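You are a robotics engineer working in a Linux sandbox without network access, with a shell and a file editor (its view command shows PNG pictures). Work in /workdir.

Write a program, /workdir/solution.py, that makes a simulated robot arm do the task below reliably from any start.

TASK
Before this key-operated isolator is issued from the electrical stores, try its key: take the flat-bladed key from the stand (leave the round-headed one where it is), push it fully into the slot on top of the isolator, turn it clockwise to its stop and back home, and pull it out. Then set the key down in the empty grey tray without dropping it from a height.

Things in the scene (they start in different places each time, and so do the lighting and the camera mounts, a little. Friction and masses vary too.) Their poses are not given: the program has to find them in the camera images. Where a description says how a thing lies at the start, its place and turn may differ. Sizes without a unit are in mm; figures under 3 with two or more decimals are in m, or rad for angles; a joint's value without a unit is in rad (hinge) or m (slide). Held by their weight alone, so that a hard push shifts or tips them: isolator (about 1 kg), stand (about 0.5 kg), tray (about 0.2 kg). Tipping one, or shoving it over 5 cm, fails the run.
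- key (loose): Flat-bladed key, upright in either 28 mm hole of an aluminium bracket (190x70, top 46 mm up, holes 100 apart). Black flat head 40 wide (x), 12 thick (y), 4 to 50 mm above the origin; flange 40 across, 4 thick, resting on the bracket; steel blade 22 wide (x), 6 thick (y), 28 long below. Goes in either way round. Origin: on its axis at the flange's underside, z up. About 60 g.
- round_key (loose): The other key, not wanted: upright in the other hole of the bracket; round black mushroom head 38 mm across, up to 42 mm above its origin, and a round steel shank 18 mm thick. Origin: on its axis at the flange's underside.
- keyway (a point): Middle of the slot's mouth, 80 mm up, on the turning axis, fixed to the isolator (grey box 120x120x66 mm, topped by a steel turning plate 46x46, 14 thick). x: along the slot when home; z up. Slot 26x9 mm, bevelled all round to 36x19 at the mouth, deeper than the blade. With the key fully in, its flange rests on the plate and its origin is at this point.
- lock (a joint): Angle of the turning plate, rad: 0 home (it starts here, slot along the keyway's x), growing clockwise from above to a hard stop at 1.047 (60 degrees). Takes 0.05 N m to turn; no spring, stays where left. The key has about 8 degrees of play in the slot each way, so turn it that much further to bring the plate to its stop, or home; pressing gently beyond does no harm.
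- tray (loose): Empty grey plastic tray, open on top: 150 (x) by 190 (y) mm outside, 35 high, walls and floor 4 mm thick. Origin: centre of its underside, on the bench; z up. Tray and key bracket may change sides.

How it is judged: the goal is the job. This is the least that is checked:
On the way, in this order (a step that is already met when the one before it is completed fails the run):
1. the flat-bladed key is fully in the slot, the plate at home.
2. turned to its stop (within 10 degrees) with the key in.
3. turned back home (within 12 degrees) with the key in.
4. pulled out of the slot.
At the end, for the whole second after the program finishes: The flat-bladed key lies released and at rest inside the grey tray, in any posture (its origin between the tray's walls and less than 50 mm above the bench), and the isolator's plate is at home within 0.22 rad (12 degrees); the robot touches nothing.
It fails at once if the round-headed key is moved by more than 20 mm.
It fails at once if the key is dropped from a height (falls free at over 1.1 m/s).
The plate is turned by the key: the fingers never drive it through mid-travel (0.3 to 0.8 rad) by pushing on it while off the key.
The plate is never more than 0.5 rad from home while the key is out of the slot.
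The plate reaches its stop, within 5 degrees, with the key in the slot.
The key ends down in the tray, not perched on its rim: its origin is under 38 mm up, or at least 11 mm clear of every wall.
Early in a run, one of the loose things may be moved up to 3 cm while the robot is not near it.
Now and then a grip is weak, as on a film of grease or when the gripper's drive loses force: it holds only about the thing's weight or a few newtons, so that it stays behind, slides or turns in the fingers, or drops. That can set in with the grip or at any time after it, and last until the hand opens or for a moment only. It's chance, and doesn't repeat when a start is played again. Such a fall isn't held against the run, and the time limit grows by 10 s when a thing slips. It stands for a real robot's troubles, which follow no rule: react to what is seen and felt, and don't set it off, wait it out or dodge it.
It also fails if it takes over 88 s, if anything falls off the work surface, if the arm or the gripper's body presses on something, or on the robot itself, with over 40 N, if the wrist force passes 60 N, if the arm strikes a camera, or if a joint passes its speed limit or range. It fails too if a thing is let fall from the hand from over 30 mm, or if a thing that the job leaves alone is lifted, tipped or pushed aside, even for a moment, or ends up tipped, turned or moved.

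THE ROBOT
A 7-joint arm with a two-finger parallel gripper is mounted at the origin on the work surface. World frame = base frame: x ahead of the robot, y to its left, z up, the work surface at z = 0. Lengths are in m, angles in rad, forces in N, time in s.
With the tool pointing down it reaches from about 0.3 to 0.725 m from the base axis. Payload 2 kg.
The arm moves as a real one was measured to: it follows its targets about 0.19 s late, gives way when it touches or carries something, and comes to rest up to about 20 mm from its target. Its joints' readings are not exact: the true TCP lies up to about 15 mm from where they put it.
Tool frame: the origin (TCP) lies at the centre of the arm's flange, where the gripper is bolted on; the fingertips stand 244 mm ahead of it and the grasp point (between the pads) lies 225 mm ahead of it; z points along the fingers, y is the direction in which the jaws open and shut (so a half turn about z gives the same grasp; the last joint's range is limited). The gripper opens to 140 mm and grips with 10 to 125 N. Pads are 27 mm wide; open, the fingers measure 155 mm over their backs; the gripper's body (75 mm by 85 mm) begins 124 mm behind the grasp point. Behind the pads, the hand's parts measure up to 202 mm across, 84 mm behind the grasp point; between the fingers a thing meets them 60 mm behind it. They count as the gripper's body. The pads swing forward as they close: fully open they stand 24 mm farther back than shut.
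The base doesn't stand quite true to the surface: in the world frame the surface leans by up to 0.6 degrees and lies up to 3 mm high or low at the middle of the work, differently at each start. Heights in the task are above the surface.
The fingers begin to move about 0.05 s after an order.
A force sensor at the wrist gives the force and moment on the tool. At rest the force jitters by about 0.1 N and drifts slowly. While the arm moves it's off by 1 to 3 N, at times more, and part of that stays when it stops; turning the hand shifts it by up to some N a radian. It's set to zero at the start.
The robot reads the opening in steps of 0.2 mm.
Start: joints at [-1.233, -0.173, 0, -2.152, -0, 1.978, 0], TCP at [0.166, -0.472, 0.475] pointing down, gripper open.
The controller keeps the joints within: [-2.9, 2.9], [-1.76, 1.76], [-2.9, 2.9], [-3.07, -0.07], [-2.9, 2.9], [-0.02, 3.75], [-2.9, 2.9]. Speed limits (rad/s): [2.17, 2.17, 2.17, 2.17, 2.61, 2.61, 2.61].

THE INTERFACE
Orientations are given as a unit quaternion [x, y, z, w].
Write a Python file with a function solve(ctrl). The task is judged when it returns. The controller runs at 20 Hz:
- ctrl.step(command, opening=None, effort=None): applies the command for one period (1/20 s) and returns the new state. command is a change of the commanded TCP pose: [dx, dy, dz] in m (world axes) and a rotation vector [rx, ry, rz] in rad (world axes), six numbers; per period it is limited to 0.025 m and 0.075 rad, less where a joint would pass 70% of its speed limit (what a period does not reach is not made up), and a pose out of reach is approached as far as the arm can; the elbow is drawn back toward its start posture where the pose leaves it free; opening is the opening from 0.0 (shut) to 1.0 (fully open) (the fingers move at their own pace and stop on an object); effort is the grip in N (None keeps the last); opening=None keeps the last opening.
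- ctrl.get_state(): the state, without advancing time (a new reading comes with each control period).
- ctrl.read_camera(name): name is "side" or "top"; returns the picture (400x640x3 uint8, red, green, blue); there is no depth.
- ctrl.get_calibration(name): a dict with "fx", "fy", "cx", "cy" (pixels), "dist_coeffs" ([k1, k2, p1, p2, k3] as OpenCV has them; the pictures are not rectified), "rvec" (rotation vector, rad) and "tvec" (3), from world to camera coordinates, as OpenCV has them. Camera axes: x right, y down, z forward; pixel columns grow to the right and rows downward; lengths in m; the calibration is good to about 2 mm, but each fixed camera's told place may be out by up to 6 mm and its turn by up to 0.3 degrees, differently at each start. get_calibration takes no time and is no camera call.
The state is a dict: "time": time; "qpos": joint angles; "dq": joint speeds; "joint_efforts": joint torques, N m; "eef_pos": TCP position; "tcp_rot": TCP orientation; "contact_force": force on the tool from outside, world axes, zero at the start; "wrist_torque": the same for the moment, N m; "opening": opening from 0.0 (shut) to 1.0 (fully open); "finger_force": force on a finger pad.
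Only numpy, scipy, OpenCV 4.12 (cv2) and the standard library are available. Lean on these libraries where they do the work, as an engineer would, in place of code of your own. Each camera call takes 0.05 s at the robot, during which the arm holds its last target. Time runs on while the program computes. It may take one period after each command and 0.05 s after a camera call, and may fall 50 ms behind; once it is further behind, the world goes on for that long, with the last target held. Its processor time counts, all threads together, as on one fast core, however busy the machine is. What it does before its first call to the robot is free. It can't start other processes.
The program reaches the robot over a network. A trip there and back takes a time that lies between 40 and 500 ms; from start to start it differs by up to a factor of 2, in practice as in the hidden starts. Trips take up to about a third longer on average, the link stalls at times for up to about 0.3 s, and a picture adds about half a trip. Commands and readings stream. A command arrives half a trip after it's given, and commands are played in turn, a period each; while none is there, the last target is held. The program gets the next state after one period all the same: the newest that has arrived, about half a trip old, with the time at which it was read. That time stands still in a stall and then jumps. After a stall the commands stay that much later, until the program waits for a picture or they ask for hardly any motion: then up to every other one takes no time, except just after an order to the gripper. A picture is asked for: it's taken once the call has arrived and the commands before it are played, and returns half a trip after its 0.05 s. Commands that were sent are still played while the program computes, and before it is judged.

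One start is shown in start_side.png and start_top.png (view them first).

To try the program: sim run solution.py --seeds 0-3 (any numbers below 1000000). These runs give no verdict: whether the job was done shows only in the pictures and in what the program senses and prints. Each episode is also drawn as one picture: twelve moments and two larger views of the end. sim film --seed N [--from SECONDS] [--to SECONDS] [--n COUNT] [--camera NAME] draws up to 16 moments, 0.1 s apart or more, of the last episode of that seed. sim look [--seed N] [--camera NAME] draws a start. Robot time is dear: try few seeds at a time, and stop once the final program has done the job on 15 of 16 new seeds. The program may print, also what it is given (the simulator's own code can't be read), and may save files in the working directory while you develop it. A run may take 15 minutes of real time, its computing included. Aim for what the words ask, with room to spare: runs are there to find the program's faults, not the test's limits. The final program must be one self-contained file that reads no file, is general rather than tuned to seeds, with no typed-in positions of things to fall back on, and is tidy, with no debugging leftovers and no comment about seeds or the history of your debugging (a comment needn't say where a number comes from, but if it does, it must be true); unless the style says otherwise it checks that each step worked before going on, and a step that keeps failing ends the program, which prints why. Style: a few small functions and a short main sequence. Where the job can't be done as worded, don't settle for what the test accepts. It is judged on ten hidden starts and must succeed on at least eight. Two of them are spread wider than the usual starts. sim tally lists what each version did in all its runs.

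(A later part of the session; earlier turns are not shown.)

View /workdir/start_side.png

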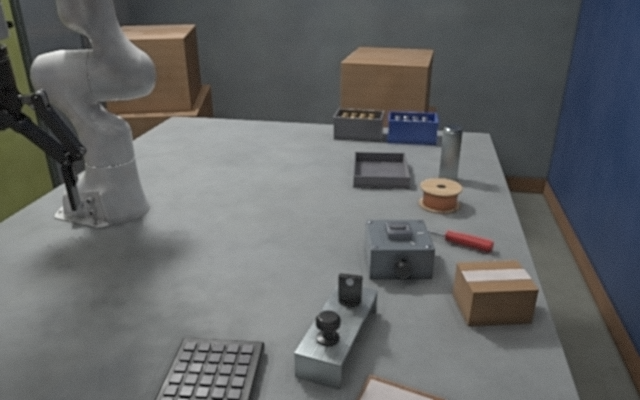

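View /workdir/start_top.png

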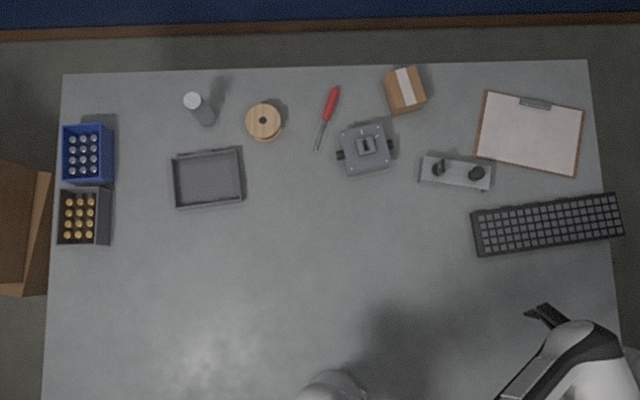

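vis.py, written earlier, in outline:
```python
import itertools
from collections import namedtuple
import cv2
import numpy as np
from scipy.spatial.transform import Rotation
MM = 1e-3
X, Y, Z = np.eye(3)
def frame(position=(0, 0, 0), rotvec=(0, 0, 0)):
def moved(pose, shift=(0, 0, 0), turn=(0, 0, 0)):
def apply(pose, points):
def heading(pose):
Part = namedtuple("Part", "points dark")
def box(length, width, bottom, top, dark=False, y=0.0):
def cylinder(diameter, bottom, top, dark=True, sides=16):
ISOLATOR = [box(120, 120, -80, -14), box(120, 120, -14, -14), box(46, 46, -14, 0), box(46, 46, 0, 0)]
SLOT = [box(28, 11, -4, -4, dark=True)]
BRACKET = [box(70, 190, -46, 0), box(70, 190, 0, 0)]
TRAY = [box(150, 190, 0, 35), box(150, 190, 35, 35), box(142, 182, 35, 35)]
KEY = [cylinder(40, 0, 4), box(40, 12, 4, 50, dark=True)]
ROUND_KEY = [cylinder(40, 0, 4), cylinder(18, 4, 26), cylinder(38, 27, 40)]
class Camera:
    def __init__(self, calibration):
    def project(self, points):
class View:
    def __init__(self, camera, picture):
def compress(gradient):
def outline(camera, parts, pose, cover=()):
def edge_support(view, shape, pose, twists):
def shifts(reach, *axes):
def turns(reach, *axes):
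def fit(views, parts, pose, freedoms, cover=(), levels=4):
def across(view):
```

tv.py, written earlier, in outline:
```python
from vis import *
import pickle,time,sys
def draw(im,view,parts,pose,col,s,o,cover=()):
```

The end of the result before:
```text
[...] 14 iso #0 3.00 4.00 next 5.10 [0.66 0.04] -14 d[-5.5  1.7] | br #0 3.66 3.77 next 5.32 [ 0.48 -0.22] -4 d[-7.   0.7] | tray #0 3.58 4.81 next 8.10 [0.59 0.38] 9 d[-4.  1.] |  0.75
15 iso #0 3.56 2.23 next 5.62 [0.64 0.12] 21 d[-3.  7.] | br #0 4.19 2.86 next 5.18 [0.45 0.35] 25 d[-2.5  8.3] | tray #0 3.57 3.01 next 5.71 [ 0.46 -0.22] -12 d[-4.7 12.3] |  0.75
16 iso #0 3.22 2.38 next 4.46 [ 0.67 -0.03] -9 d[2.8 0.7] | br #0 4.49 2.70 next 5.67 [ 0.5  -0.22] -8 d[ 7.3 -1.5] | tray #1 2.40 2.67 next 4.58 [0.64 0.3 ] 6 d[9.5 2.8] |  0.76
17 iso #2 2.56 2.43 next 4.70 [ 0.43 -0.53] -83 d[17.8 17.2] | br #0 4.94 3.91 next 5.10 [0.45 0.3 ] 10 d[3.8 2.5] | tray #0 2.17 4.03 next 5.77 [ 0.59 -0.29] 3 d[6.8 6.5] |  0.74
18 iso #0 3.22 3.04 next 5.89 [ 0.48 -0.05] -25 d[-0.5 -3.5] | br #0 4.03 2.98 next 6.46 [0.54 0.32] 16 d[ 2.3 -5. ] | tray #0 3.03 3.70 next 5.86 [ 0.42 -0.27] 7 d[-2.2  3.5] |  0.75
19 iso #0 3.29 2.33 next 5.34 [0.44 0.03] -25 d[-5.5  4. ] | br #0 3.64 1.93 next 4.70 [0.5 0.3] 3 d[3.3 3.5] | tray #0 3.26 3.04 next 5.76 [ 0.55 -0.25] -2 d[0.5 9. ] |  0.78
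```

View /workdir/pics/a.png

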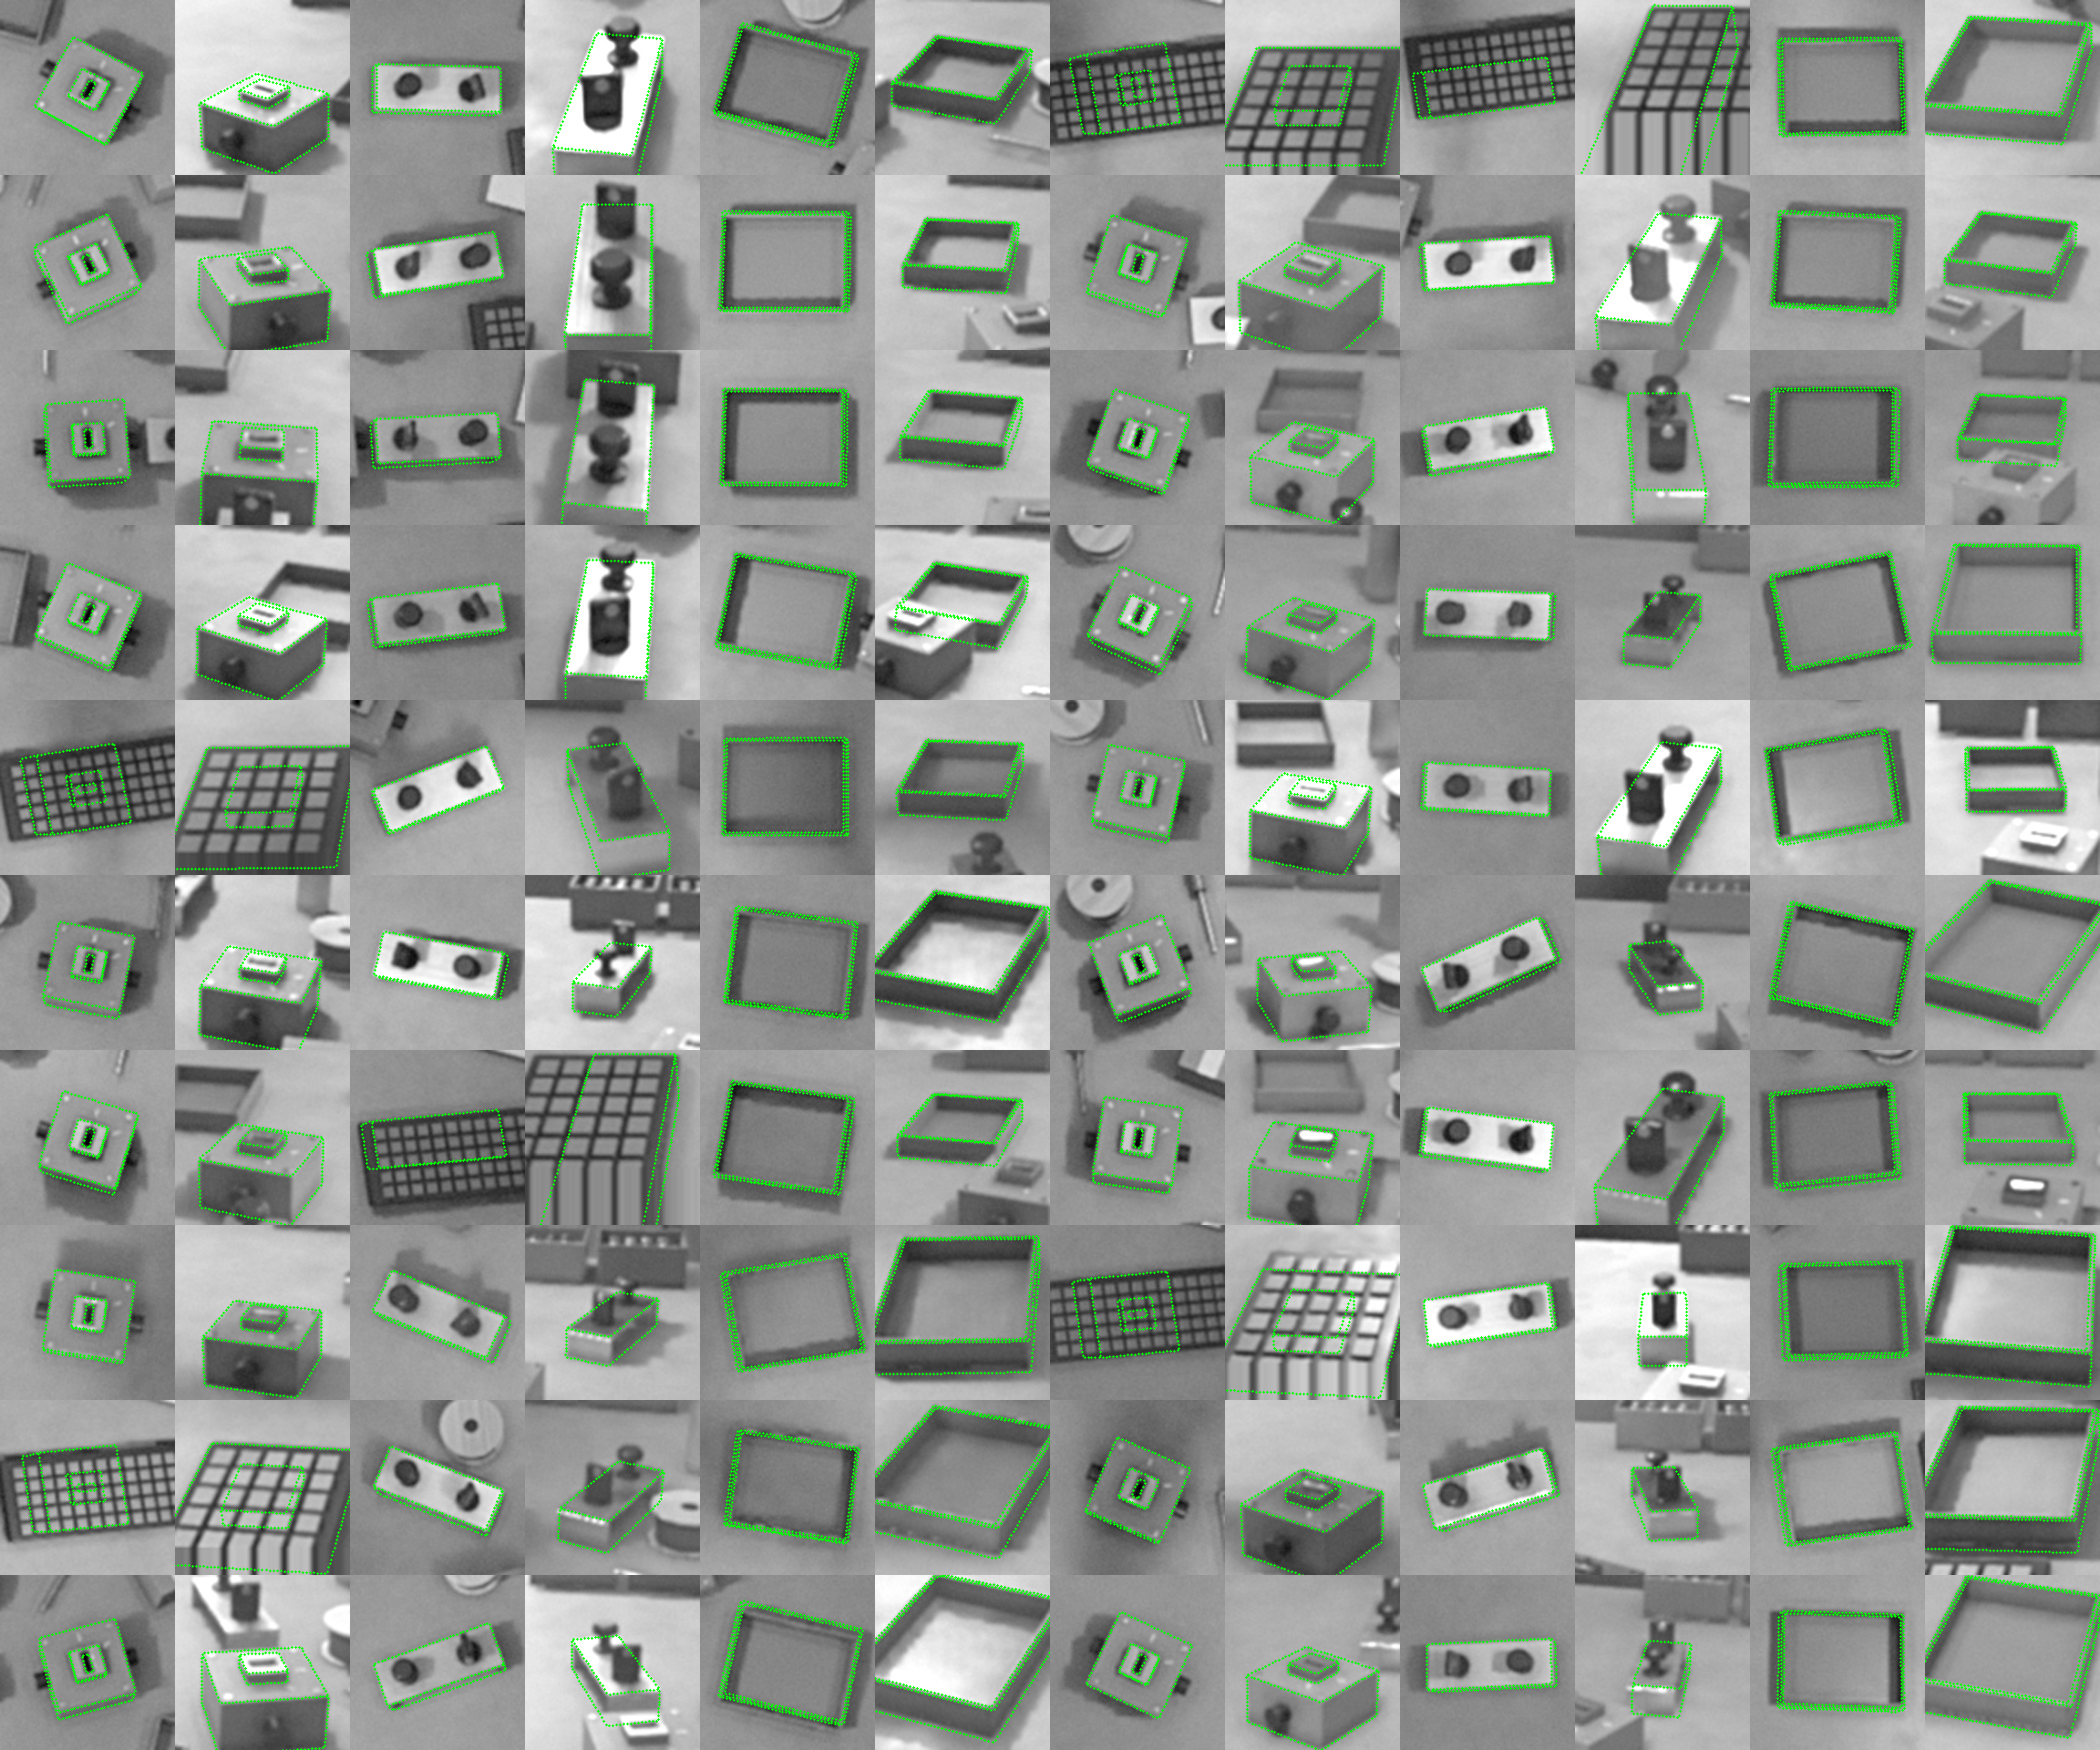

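```bash
cd /workdir; cat > arm.py <<'E'
from vis import *

# ---------------------------------------------------------------- arm

PERIOD = 0.05
LINKS = [(0, 0.333, 0), (0, 0, -1), (0, 0.316, 1), (0.0825, 0, 1), (-0.0825, 0.384, -1), (0, 0, 1), (0.088, 0.107, 1)]
CARTESIAN_STIFFNESS = np.diag([400.0] * 3 + [15.0] * 3)
JOINT_STIFFNESS = np.diag([40.0, 30, 50, 25, 35, 25, 10])
JOINT_FRICTION = np.array([0.1, 0.85, 0.0, 0.8, 0.8, 0.55, 0.42])
JOINT_LOAD = np.array([0, -1.1, 0, 0.78, 0, -0.15, 0])
GRASP_POINT = frame((0, 0, 0.225), np.pi * X)


def link_frames(joints):
    """Frames of the seven links (modified Denavit-Hartenberg); the last is the flange."""
    poses = [np.eye(4)]
    for (a, d, twist), angle in zip(LINKS, joints):
        poses.append(poses[-1] @ frame(a * X, twist * np.pi / 2 * X) @ frame(d * Z, angle * Z))
    return np.array(poses[1:])


def difference(goal, pose):
    return np.r_[goal[:3, 3] - pose[:3, 3], Rotation.from_matrix(goal[:3, :3] @ pose[:3, :3].T).as_rotvec()]


class Arm:
    def __init__(self, ctrl):
        self.ctrl = ctrl
        self.state = ctrl.get_state()
        self.offsets = np.zeros(7)
        self.target = link_frames(self.state["qpos"])[-1]
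        self.goal = self.hand()
        self.trim = np.zeros(7)
        self.log = []

    def hand(self):
        return link_frames(self.state["qpos"] + self.offsets)[-1] @ GRASP_POINT

    def step(self, opening=None, effort=None, learn=False):
        links = link_frames(self.state["qpos"])
        axes, flange = links[:, :3, 2], links[-1]
        jacobian = np.vstack([np.cross(axes, flange[:3, 3] - links[:, :3, 3]).T, axes.T])
        wanted = self.goal @ np.linalg.inv(self.hand()) @ flange
        error = np.insert(np.linalg.solve(np.delete(jacobian, 2, 1), difference(wanted, flange)), 2, 0)
        stiffness = jacobian.T @ CARTESIAN_STIFFNESS @ jacobian + JOINT_STIFFNESS
        if learn:
            self.trim += 1.5 * PERIOD * stiffness @ np.clip(error, -0.01, 0.01)
        torque = JOINT_LOAD + JOINT_FRICTION * np.tanh(error / 0.002) + self.trim
        keep = [0, 1, 3, 4, 5, 6]
        lead = jacobian[:, keep] @ np.linalg.solve(stiffness[np.ix_(keep, keep)], torque[keep])
        command = difference(moved(wanted, lead[:3], lead[3:]), self.target)
        command /= max(1, np.linalg.norm(command[:3]) / 0.022, np.linalg.norm(command[3:]) / 0.065)
        self.target = moved(self.target, command[:3], command[3:])
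        self.state = self.ctrl.step(command, opening, effort)
        self.log.append((self.goal, self.hand(), self.state, error, self.trim.copy()))

    def move(self, goal, opening=None, speed=0.25):
        start, way = self.goal, difference(goal, self.goal)
        seconds = max(0.3, np.linalg.norm(way[:3]) / speed, np.linalg.norm(way[3:]) / 0.75, 1.6*np.linalg.norm(way[:3])**.5)
        for u in np.linspace(0, 1, int(seconds / PERIOD) + 1)[1:]:
            part = way * u * u * (3 - 2 * u)
            self.goal = moved(start, part[:3], part[3:])
            self.step(opening)
E
cat > exp2_main.py <<'E'
import pickle, os
def solve(ctrl):
    np.set_printoptions(suppress=True,linewidth=200,precision=1)
    d={'cal':{c:ctrl.get_calibration(c) for c in ('top','side')},'shots':[]}
    arm=Arm(ctrl)
    def shot():
        d['shots'].append(dict(top=ctrl.read_camera('top'),side=ctrl.read_camera('side'),s=ctrl.get_state()))
    def go(p,yaw,tilt=(0,0,0),op=None):
        arm.move(moved(frame(p,yaw*Z),turn=tilt),op)
        out=[]
        for i in range(24):
            arm.step(learn=i>=11)
            if i in (11,23): out.append(difference(arm.goal,arm.hand())*1e3)
        print(round(arm.state['time'],1),p,*out,arm.trim*10)
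        shot()
    shot()
    go([.42,-.33,.18],0,(.45,0,0),.5)
    go([.42,-.33,.18],.6,(0,0,0),.09)
    go([.58,-.25,.15],-.4,op=.5)
    go([.62,0,.17],0,op=.5)
    go([.45,0,.17],.4,op=.3)
    go([.48,.2,.18],0,(-.4,0,0),.5)
    go([.55,.33,.16],0,op=.5)
    d['log']=arm.log
    pickle.dump(d,open(f'data/e2_{d["cal"]["top"]["tvec"][0]:.5f}.pkl','wb'))
E
(cat vis.py; tail -n +2 arm.py; cat exp2_main.py) > exp2.py; sim run exp2.py --seeds 1-3; ls data/e2*
```

```text
seed 1: ran (19.89 s)
  peaks (forces smoothed over 0.04 s; joint_speed as a share of its limit): {'wrist_N': 3.28, 'joint_speed': 0.72}
  printed:
    3.2 [0.42, -0.33, 0.18] [-1.7 -0.8  0.6 -0.5  4.8  3.2] [-0.2 -0.   0.3 -0.6  1.5  4.1] [ 1.  -0.3  0.6  1.3 -2.1 -1.4 -0.3]
    5.8 [0.42, -0.33, 0.18] [  1.3  -2.4  -0.6 -10.6  -7.2   2.4] [ 1.3 -1.8  0.3 -7.5 -6.4 -0.1] [ 1.5 -0.4  1.  -1.8 -3.8  1.3 -0.5]
    8.7 [0.58, -0.25, 0.15] [  0.2   1.6   0.9   5.8   4.7 -11.8] [-0.2  0.2 -0.   3.1  3.5 -5.1] [ 2.  -0.3  1.2  1.6 -2.1 -1.1  1.6]
    11.3 [0.62, 0, 0.17] [ 0.3 -0.4 -1.3  2.5  2.8  6.6] [ 0.3 -1.   0.1 -0.6  0.6  4.2] [ 2.1  1.9  1.5  1.8 -1.6 -1.7 -0.2]
    13.5 [0.45, 0, 0.17] [ 3.5 -0.9 -3.6  0.3 -5.3  3.5] [ 1.7 -0.7  0.6 -1.3 -5.5  1.3] [ 1.1  6.1  1.   0.5 -2.7  1.  -0.9]
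    15.9 [0.48, 0.2, 0.18] [ -2.6   0.5   4.5  -9.2  -2.8 -13.9] [ -2.7  -1.8   1.6  -5.9   1.9 -10.5] [10.4 -2.3  7.7  6.5 -0.8 -0.6  1.2]
    18.1 [0.55, 0.33, 0.16] [ 0.6  0.5  0.2 -1.5 -3.7  1.3] [ 1.1 -1.6  0.4 -1.8 -4.   0.1] [ 9.4 -3.2  7.2  6.   0.3  0.3  0.8]
seed 2: ran (20.53 s)
  peaks (forces smoothed over 0.04 s; joint_speed as a share of its limit): {'wrist_N': 3.33, 'joint_speed': 0.71}
  printed:
    3.3 [0.42, -0.33, 0.18] [-1.6 -0.7  0.5 -0.4  4.9  3.1] [-0.3 -0.1  0.3 -0.6  1.5  4.1] [ 1.1 -0.3  0.6  1.3 -2.1 -1.4 -0.3]
    5.9 [0.42, -0.33, 0.18] [  0.7  -3.   -0.6 -10.7  -7.1   1.6] [ 1.6 -1.5  0.  -8.3 -6.9  0.9] [ 1.2 -0.4  0.7 -2.3 -4.   1.1 -0.6]
    8.9 [0.58, -0.25, 0.15] [  0.5   1.8   1.    6.    4.3 -11.7] [-0.1  0.1  0.   2.8  3.7 -5.5] [ 2.  -0.2  1.2  1.6 -2.2 -1.1  1.6]
    11.6 [0.62, 0, 0.17] [ 0.6 -1.6 -1.8  1.3  2.8  6.4] [ 0.4 -0.3  0.   1.   0.2  4.8] [ 2.   2.9  1.4  1.5 -1.3 -1.5 -0.2]
    13.8 [0.45, 0, 0.17] [ 3.1 -0.9 -3.4 -0.1 -5.8  3.7] [ 1.7 -0.7  0.9 -1.6 -6.1  1.5] [ 1.   7.1  1.  -0.2 -2.5  1.  -0.9]
    16.3 [0.48, 0.2, 0.18] [ -2.3   0.    4.9  -9.5  -3.3 -14.5] [ -2.7  -1.8   1.8  -6.2   1.9 -10.1] [ 9.9 -2.1  7.4  6.4 -0.8 -0.4  1.2]
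    18.5 [0.55, 0.33, 0.16] [ 1.8  1.   1.  -0.6 -6.7  2.2] [-1.2  0.6  0.2  7.5  3.8  0.3] [10.8 -3.   8.1  6.2 -0.9  0.7  0.9]
seed 3: ran (20.42 s)
  peaks (forces smoothed over 0.04 s; joint_speed as a share of its limit): {'wrist_N': 3.73, 'joint_speed': 0.71}
  printed:
    3.2 [0.42, -0.33, 0.18] [-1.6 -0.7  0.7 -0.5  4.8  3.3] [-0.2  0.1  0.3 -0.6  1.5  4.1] [ 0.9 -0.3  0.5  1.3 -2.1 -1.4 -0.3]
    5.9 [0.42, -0.33, 0.18] [  1.   -2.7  -0.7 -10.8  -7.4   2.6] [ 1.4 -1.7  0.3 -7.7 -6.7  0.2] [ 1.4 -0.5  0.9 -2.  -3.9  1.2 -0.5]
    8.8 [0.58, -0.25, 0.15] [  0.3   1.2   0.9   5.6   4.5 -12.4] [-0.2 -0.  -0.1  1.7  4.3 -4.9] [ 2.  -0.1  1.1  1.7 -2.  -1.2  1.7]
    11.5 [0.62, 0, 0.17] [ 0.2 -0.5 -1.3  2.1  2.7  6.8] [ 0.4 -1.1  0.1 -0.7  0.3  4.7] [ 2.2  2.1  1.6  1.8 -1.4 -1.6 -0.1]
    13.8 [0.45, 0, 0.17] [ 3.4 -1.  -3.8  0.2 -5.7  3.7] [ 2.  -0.7  1.  -1.4 -6.4  1.4] [ 1.1  7.6  1.  -0.4 -2.6  0.8 -0.9]
    16.2 [0.48, 0.2, 0.18] [  0.7   0.9   2.9 -11.8 -10.3 -21.6] [ -3.6   1.1   2.7  -1.9  -0.8 -15.6] [10.9  2.2  7.8  5.3 -3.1 -0.7  0.8]
    18.6 [0.55, 0.33, 0.16] [-0.2  0.6  1.5  0.8 -3.8 -1.1] [ 0.2 -1.2  1.   1.9 -2.   0. ] [ 9.3 -3.5  7.2  6.4 -1.3  0.6  0.7]
seed 1 drawn, picture: /workdir/pics/film_24_1.png
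seed 2 drawn, picture: /workdir/pics/film_24_2.png
seed 3 drawn, picture: /workdir/pics/film_24_3.png
3 run
data/e2_-0.00155.pkl
data/e2_0.00299.pkl
data/e2_0.04255.pkl
```

```bash
cd /workdir; cat > th.py <<'E'
from arm import *
from tv import tile
import pickle,glob
np.set_printoptions(suppress=True,linewidth=200,precision=1)
def fingers(opening):
    swing=np.arcsin(0.7*opening-0.049)
    tip=-19+100*(1-np.cos(swing)); y=70*opening+3.75
    pads=[box(27,7.5,tip,tip+45,True,s*y) for s in (-1,1)]
    cover=[box(40,24,tip+42,tip+140,True,s*(y+4)) for s in (-1,1)]
    return pads,cover
CAP=[cylinder(60,0,0,sides=24)]
if __name__=='__main__':
  rows=[]
  for f in sorted(glob.glob('data/e2_*'))[:2]:
    d=pickle.load(open(f,'rb')); cams={c:Camera(d['cal'][c]) for c in ('top','side')}
    r=[[],[],[]]
    for sh in d['shots']:
        top,side=[View(cams[c],sh[c]) for c in ('top','side')]
        L=link_frames(sh['s']['qpos']); H=L[-1]@GRASP_POINT
        pads,cover=fingers(sh['s']['opening'])
        for k,v in enumerate((side,top)):
            p,a=fit([v],pads,H,shifts(.024,*across(v)),cover)
            r[k].append(tile(v,[(pads,p,cover)],w=70,s=4)); print(k,round(a,1),across(v)@(p-H)[:3,3]*1e3,end=' ')
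        C=L[5]@frame((.088,.08,0),-np.pi/2*X)
        r[2].append(tile(top,[(CAP,C)],w=70,s=4)); print()
    rows+=[np.hstack(x) for x in r]
  cv2.imwrite('pics/a.png',np.vstack(rows))
E
python3 th.py
```

View /workdir/pics/a.png

```text
0 1.9 [ 7.5 -8.8] 1 2.8 [-14.8  -4.7] 
0 5.8 [5.  0.8] 1 4.7 [-16.    1.5] 
0 5.7 [3.3 3.3] 1 1.5 [-17.5 -25.8] 
0 5.2 [-0.7  4.3] 1 1.4 [21.5 25. ] 
0 4.2 [ -1.8 -24.2] 1 1.2 [-22.   -5.3] 
0 6.1 [-3.8  5. ] 1 0.0 [-13.7  18.3] 
0 4.1 [-9.   7.3] 1 5.1 [-9.  11.5] 
0 3.0 [ -5.5 -13.2] 1 3.0 [ 12.5 -18. ] 
0 1.5 [ 10.2 -21.8] 1 2.0 [-3.5 -3.5] 
0 4.8 [9.5 0.3] 1 4.9 [-4.3 -1.3] 
0 5.2 [7.7 2.8] 1 0.8 [ 13.5 -11.7] 
0 4.5 [2.2 3.3] 1 2.0 [19.5  2.3] 
0 5.6 [-1.8  6.7] 1 1.0 [  6.3 -22.2] 
0 4.9 [0.5 6. ] 1 0.0 [-25.8 -25.8] 
0 3.3 [-5.5 10.5] 1 4.7 [0.5 7.8] 
0 2.5 [-6.3 10.2] 1 1.8 [  7.8 -18.3]
```

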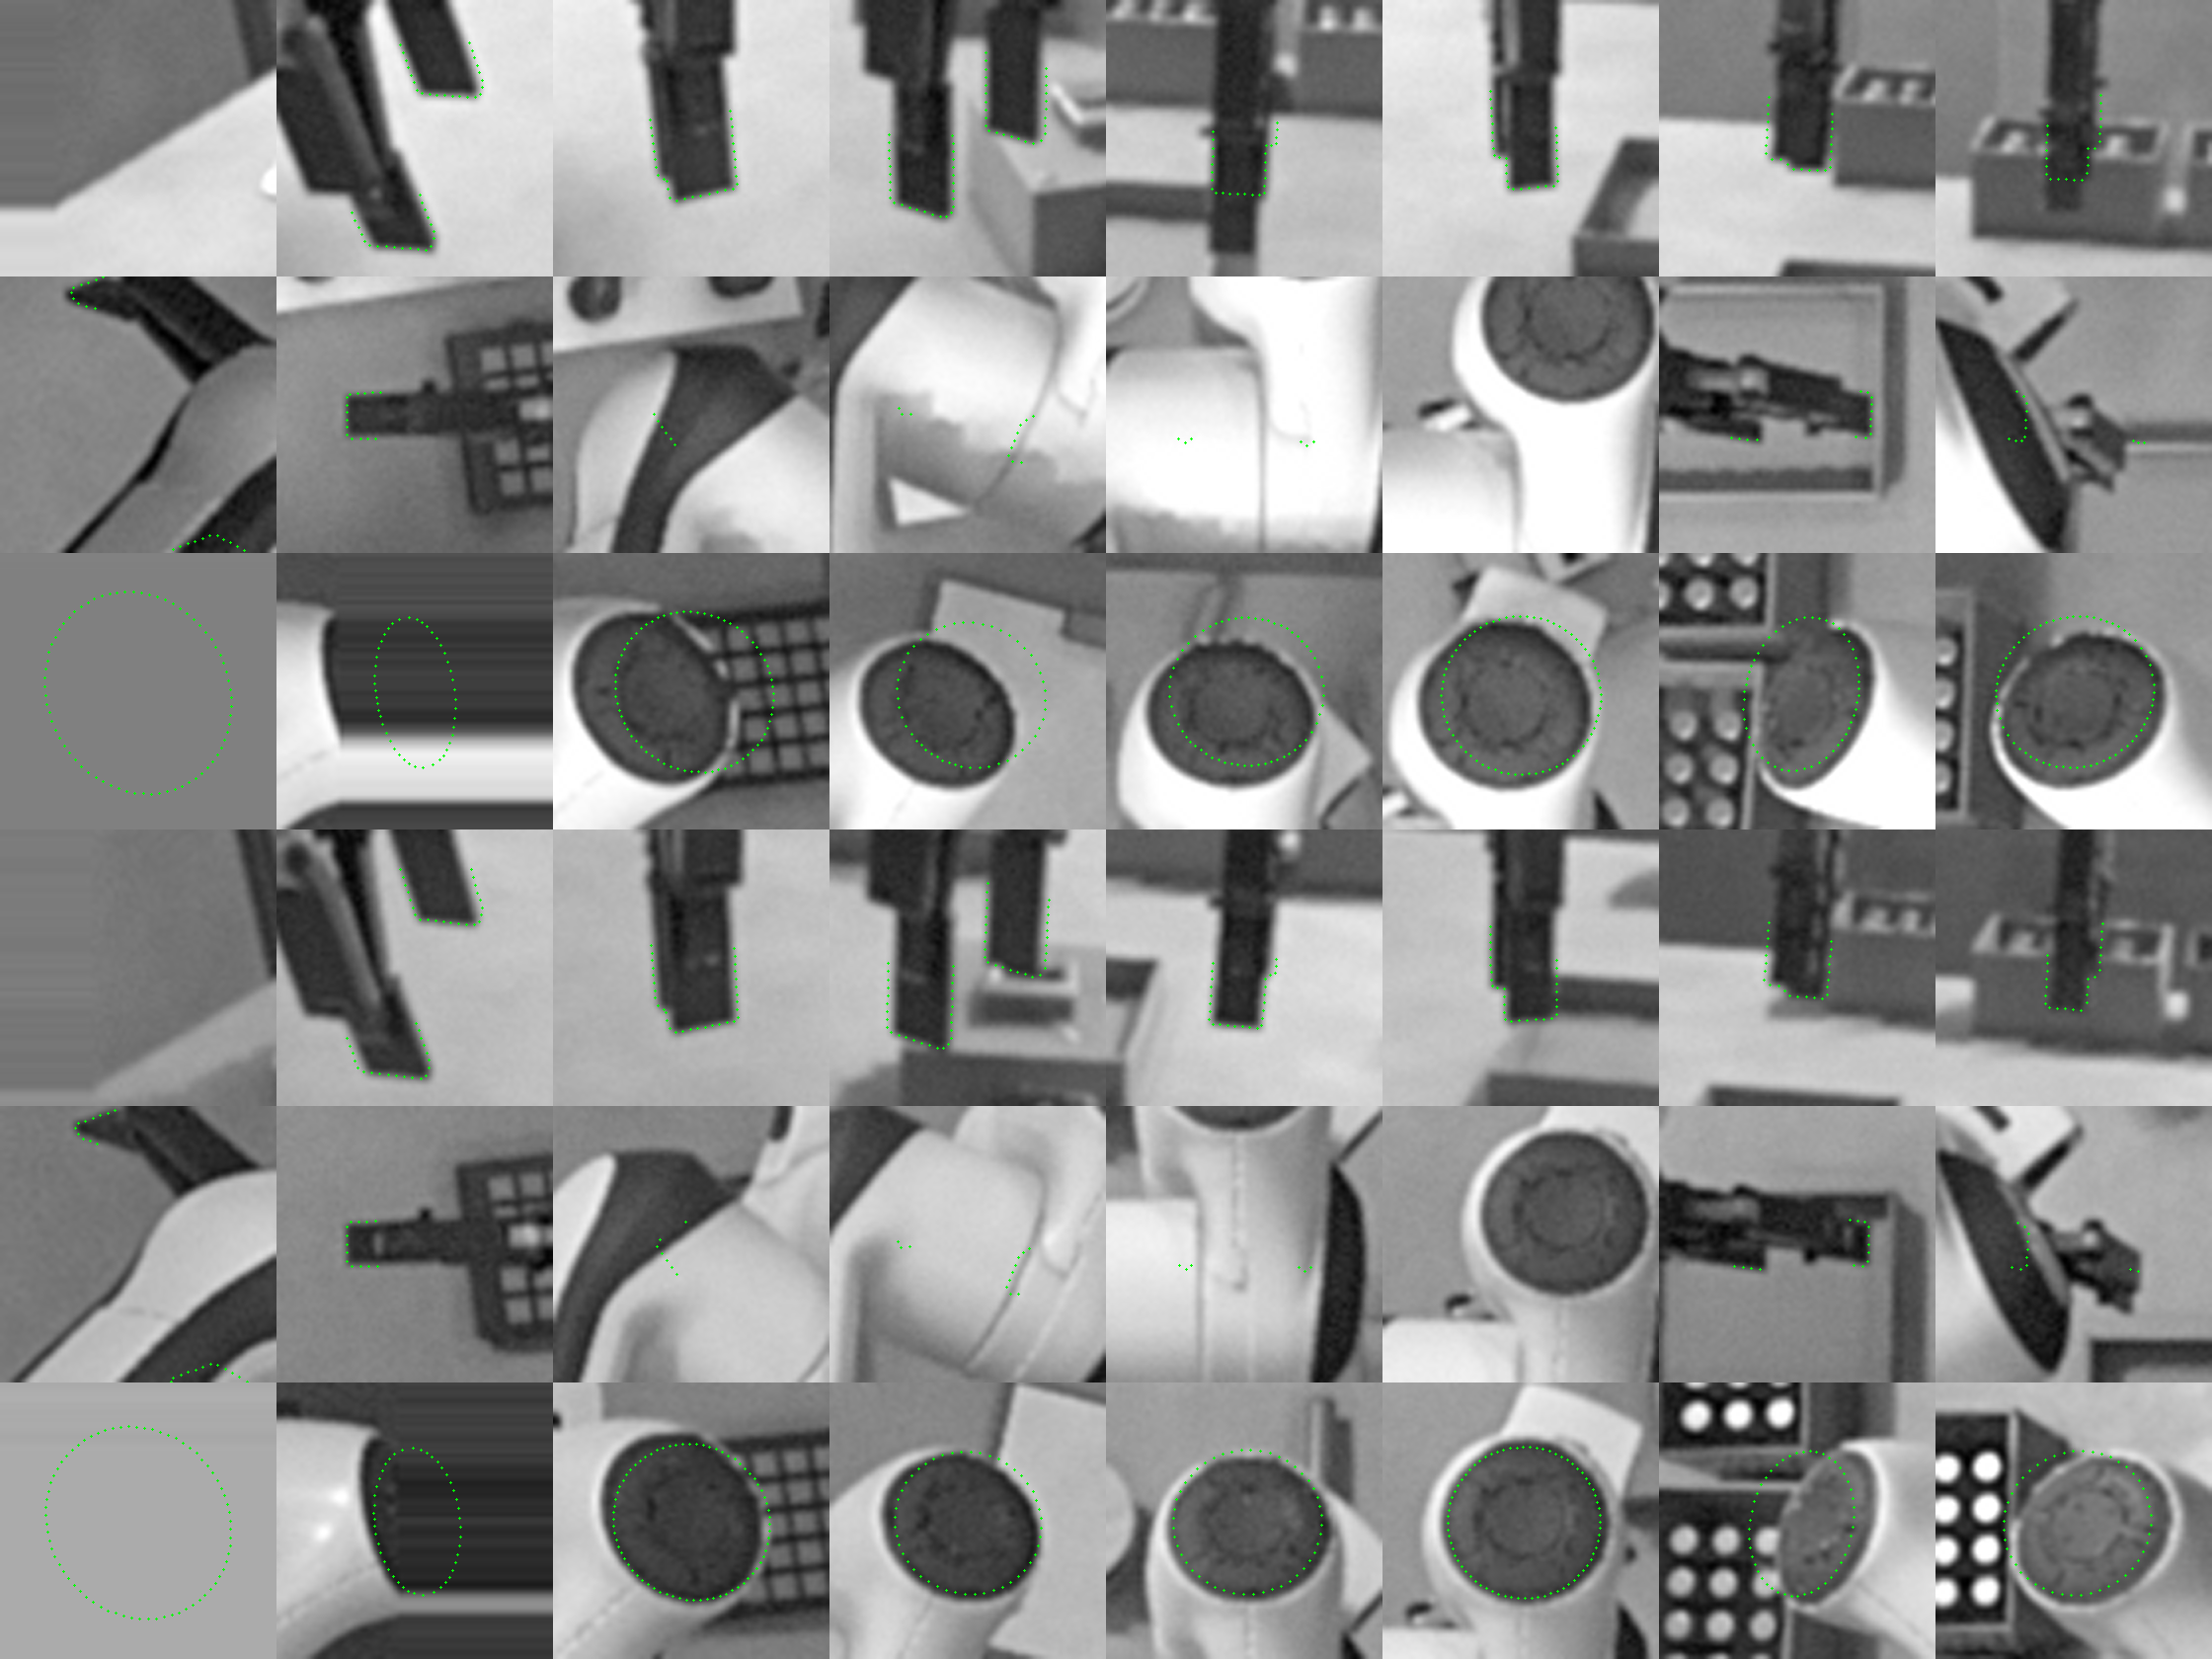

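```bash
cd /workdir; cat > ba.py <<'E'
from th import *
from scipy.optimize import least_squares
D=[]
for f in sorted(glob.glob('data/e2_*'))+['data/e1.pkl']:
    d=pickle.load(open(f,'rb')); d['cams']={c:Camera(d['cal'][c]) for c in ('top','side')}; d['e1']='e1' in f
    for sh in d['shots']: sh['v']={c:View(d['cams'][c],sh[c]) for c in ('top','side')}
    D.append(d)
def capf(cx,cy,t): return frame((cx,cy,0),-np.pi/2*X)@frame(rotvec=t*Y)
if __name__=='__main__':
  for dia in (62,64,66,68):
    for t in (.15,.22,.29,.36,.43):
        a=[]
        for d in D[:3]:
            for i in (2,3,4,5,7):
                sh=d['shots'][i];v=sh['v']['top']
                a.append(fit([v],[cylinder(dia,0,0,sides=24)],link_frames(sh['s']['qpos'])[5]@capf(.088,.075,t),shifts(.02,*across(v)))[1])
        print(dia,t,round(np.mean(a),2),end=' | ')
    print()
E
python3 ba.py
```

```text
62 0.15 4.3 | 62 0.22 3.31 | 62 0.29 2.91 | 62 0.36 3.08 | 62 0.43 3.27 | 
64 0.15 5.49 | 64 0.22 5.01 | 64 0.29 3.73 | 64 0.36 3.32 | 64 0.43 3.33 | 
66 0.15 5.63 | 66 0.22 5.86 | 66 0.29 5.13 | 66 0.36 3.85 | 66 0.43 3.47 | 
68 0.15 4.75 | 68 0.22 5.6 | 68 0.29 5.67 | 68 0.36 4.59 | 68 0.43 3.64 |
```

```bash
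cd /workdir; cat > ba2.py <<'E'
from ba import *
CAP=[cylinder(66,0,0,sides=24)];T=.2
obs=[]
for n,d in enumerate(D):
    o=[]
    for i,sh in enumerate(d['shots']):
        q=sh['s']['qpos'];L=link_frames(q);H=L[-1]@GRASP_POINT
        pads,cover=fingers(sh['s']['opening'])
        for c in ('side','top'):
            if i==0 or (c=='top' and (d['e1'] or i not in (1,6))): continue
            v=sh['v'][c]; p,a=fit([v],pads,H,shifts(.018,*across(v)),cover)
            if a>4: o.append((c,'hand',q,v.camera.project(p[:3,3]),i))
        if i>0 and (d['e1'] or i not in (1,6)):
            v=sh['v']['top'];p,a=fit([v],CAP,L[5]@capf(.088,.075,T),shifts(.02,*across(v)))
            o.append(('top','cap',q,v.camera.project(p[:3,3]),i))
    top,side=d['shots'][0]['v']['top'],d['shots'][0]['v']['side']
    for name,parts,extra,rects,h,z in (('iso',ISOLATOR,SLOT,[(120,120),(46,46),(28,11)],.074,.08),('br',BRACKET,[],[(70,190)],.046,.046)):
        res=[]
        for k,c in enumerate(candidates(top,rects,h,5)):
            if c[1,3]<-.42: continue
            c[2,3]=z
            p,a=fit([top],parts+extra,c,shifts(.004,X,Y)+turns(.04,Z))
            q,b=fit([side],parts,p,shifts(.016,*across(side)))
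            res.append((a+b,p,q))
        _,p,q=max(res,key=lambda r:r[0])
        o.append(('both',z,top.camera.project(p[:3,3]),side.camera.project(q[:3,3]),name))
    obs.append(o)
pickle.dump((obs,[d['cal'] for d in D]),open('data/obs.pkl','wb'))
E
cat > ba3.py <<'E'
from arm import *
import pickle
from scipy.optimize import least_squares
np.set_printoptions(suppress=True,linewidth=200,precision=1)
obs,cals=pickle.load(open('data/obs.pkl','rb'))
CAMS=[{c:Camera(k[c]) for c in k} for k in cals]
SIG=np.r_[[.006]*7,([.003]*3+[.0025]*3)*2,.002,.005,.005]
def setup(x,cams):
    x=x*SIG
    cams['top'].pose=frame(x[7:10],x[10:13])@cams['top'].told
    cams['side'].pose=frame(x[13:16],x[16:19])@cams['side'].told
    return x
def back(cam,px,z,x):
    inv=np.linalg.inv(cam.pose);o=inv[:3,3];r=inv[:3,:3]@np.linalg.solve(cam.matrix,np.r_[px,1])
    n=np.array([-x[20],-x[21],1]); return o+r*(z+x[19]-.55*x[20]-n@o)/(n@r)
def res(x,g,cams,ob):
    x=setup(x,cams);r=[]
    for c,k,q,px,i in ob:
        if c=='both': r.append(cams['side'].project(back(cams['top'],q,k,x))-px);continue
        L=link_frames(q+x[:7])
        p=apply(L[5],np.array([.088+g[0]*MM,.075+g[1]*MM,0])) if k=='cap' else apply(L[6],np.array([0,0,.225+g[2]*MM]))
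        r.append(cams[c].project(p)-px)
    return np.array(r)
if __name__=='__main__':
  def allres(v): return np.concatenate([np.r_[res(v[3+22*n:25+22*n],v[:3],CAMS[n],obs[n]).ravel()/.3,v[3+22*n:25+22*n]] for n in range(4)])
  s=least_squares(allres,np.zeros(3+88),loss='soft_l1',f_scale=2);v=s.x
  print(v[:3],np.sqrt(np.diag(np.linalg.inv(s.jac.T@s.jac)))[:3])
  for n in range(4):
    print(v[3+22*n:25+22*n]*SIG*1e3)
    print(*[f'{o[0]}-{o[1]}{o[4]}{r}' for o,r in zip(obs[n],res(v[3+22*n:25+22*n],v[:3],CAMS[n],obs[n]))])
E
python3 ba2.py; python3 ba3.py
```

```text
[ 0.4 -5.4 -0.5] [1.1 2.1 1.1]
[-0.8  6.6  6.7 -4.6 16.1 -1.9 -0.  -1.5  3.4  4.1 -0.5 -3.9  0.4 -0.2  1.8  0.3 -1.4 -1.4  5.  -2.5 -1.4 -0.5]
side-hand1[-0.   0.3] top-hand1[-0.1 -0.8] side-hand2[-0.3 -0. ] top-cap2[0.  0.1] side-hand3[-0.1 -0.1] top-cap3[-0.  -0.2] side-hand4[-0.1 -0.3] top-cap4[-0.   0.1] side-hand5[0.  0.1] top-cap5[ 0.1 -0.1] side-hand6[0.4 0.2] top-hand6[0.2 0.1] top-cap7[-0.1  0. ] both-0.08iso[-0.2 -0.1] both-0.046br[ 0.6 -0. ]
[ 0.7  7.1  7.3 -0.3 10.3 -9.5  0.   1.9 -0.7 -1.5 -1.6  2.2  2.3  2.9 -0.5  5.7 -4.6  0.   1.1 -1.3 -0.3 -2.2]
side-hand1[-0.   0.2] top-hand1[-0.   0.2] side-hand2[-0.1  0.1] top-cap2[-0.  0.] side-hand3[ 0.4 -0. ] top-cap3[-0.1 -0. ] side-hand4[ 0.1 -0.3] top-cap4[0.1 0.2] side-hand5[-0.1  0. ] top-cap5[0.1 0. ] top-hand6[0.3 0.2] top-cap7[-0.2 -0.2] both-0.08iso[ 0.3 -0.2] both-0.046br[-0.6  0.2]
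[ 0.5  9.   7.2  0.9 13.6 -7.6 -0.   1.5 -0.6 -2.4  0.4 -1.9  2.4  3.2 -0.9  2.6 -1.2  0.4  0.6  0.4  0.3  9.2]
side-hand1[-0.1  0.2] top-hand1[ 0.  -0.2] side-hand2[-0.1 -0. ] top-cap2[-0.   0.1] top-cap3[-0.1 -0.2] side-hand4[ 0.1 -0.1] top-cap4[-0.1  0.1] side-hand5[ 0.  -0.1] top-cap5[0.  0.1] side-hand6[ 0.1 -0.1] top-hand6[0.2 0.2] top-cap7[ 0.  -0.2] both-0.08iso[-0.   0.2] both-0.046br[ 0.  -0.1]
[-0.2  9.6  4.1 -5.5 19.  -5.1 -0.  -1.4 -0.3 -3.1  1.6  0.4  1.3 -0.3  0.6  1.9 -0.2 -1.   0.6  0.9 -1.3  5.1]
side-hand1[ 0.1 -0.3] top-cap1[-0.1 -0.1] side-hand2[-0.1  0.2] top-cap2[-0.1 -0.1] side-hand3[-0.1  0.4] top-cap3[0. 0.] side-hand4[-0.  -0.2] top-cap4[ 0.1 -0. ] top-cap5[-0.1 -0. ] side-hand6[ 0.2 -0.2] top-cap6[0.2 0.1] side-hand7[ 0. -0.] top-cap7[0.1 0.1] top-cap8[-0.2 -0. ] both-0.08iso[-0.1  0.2] both-0.046br[ 0.2 -0.1]
```

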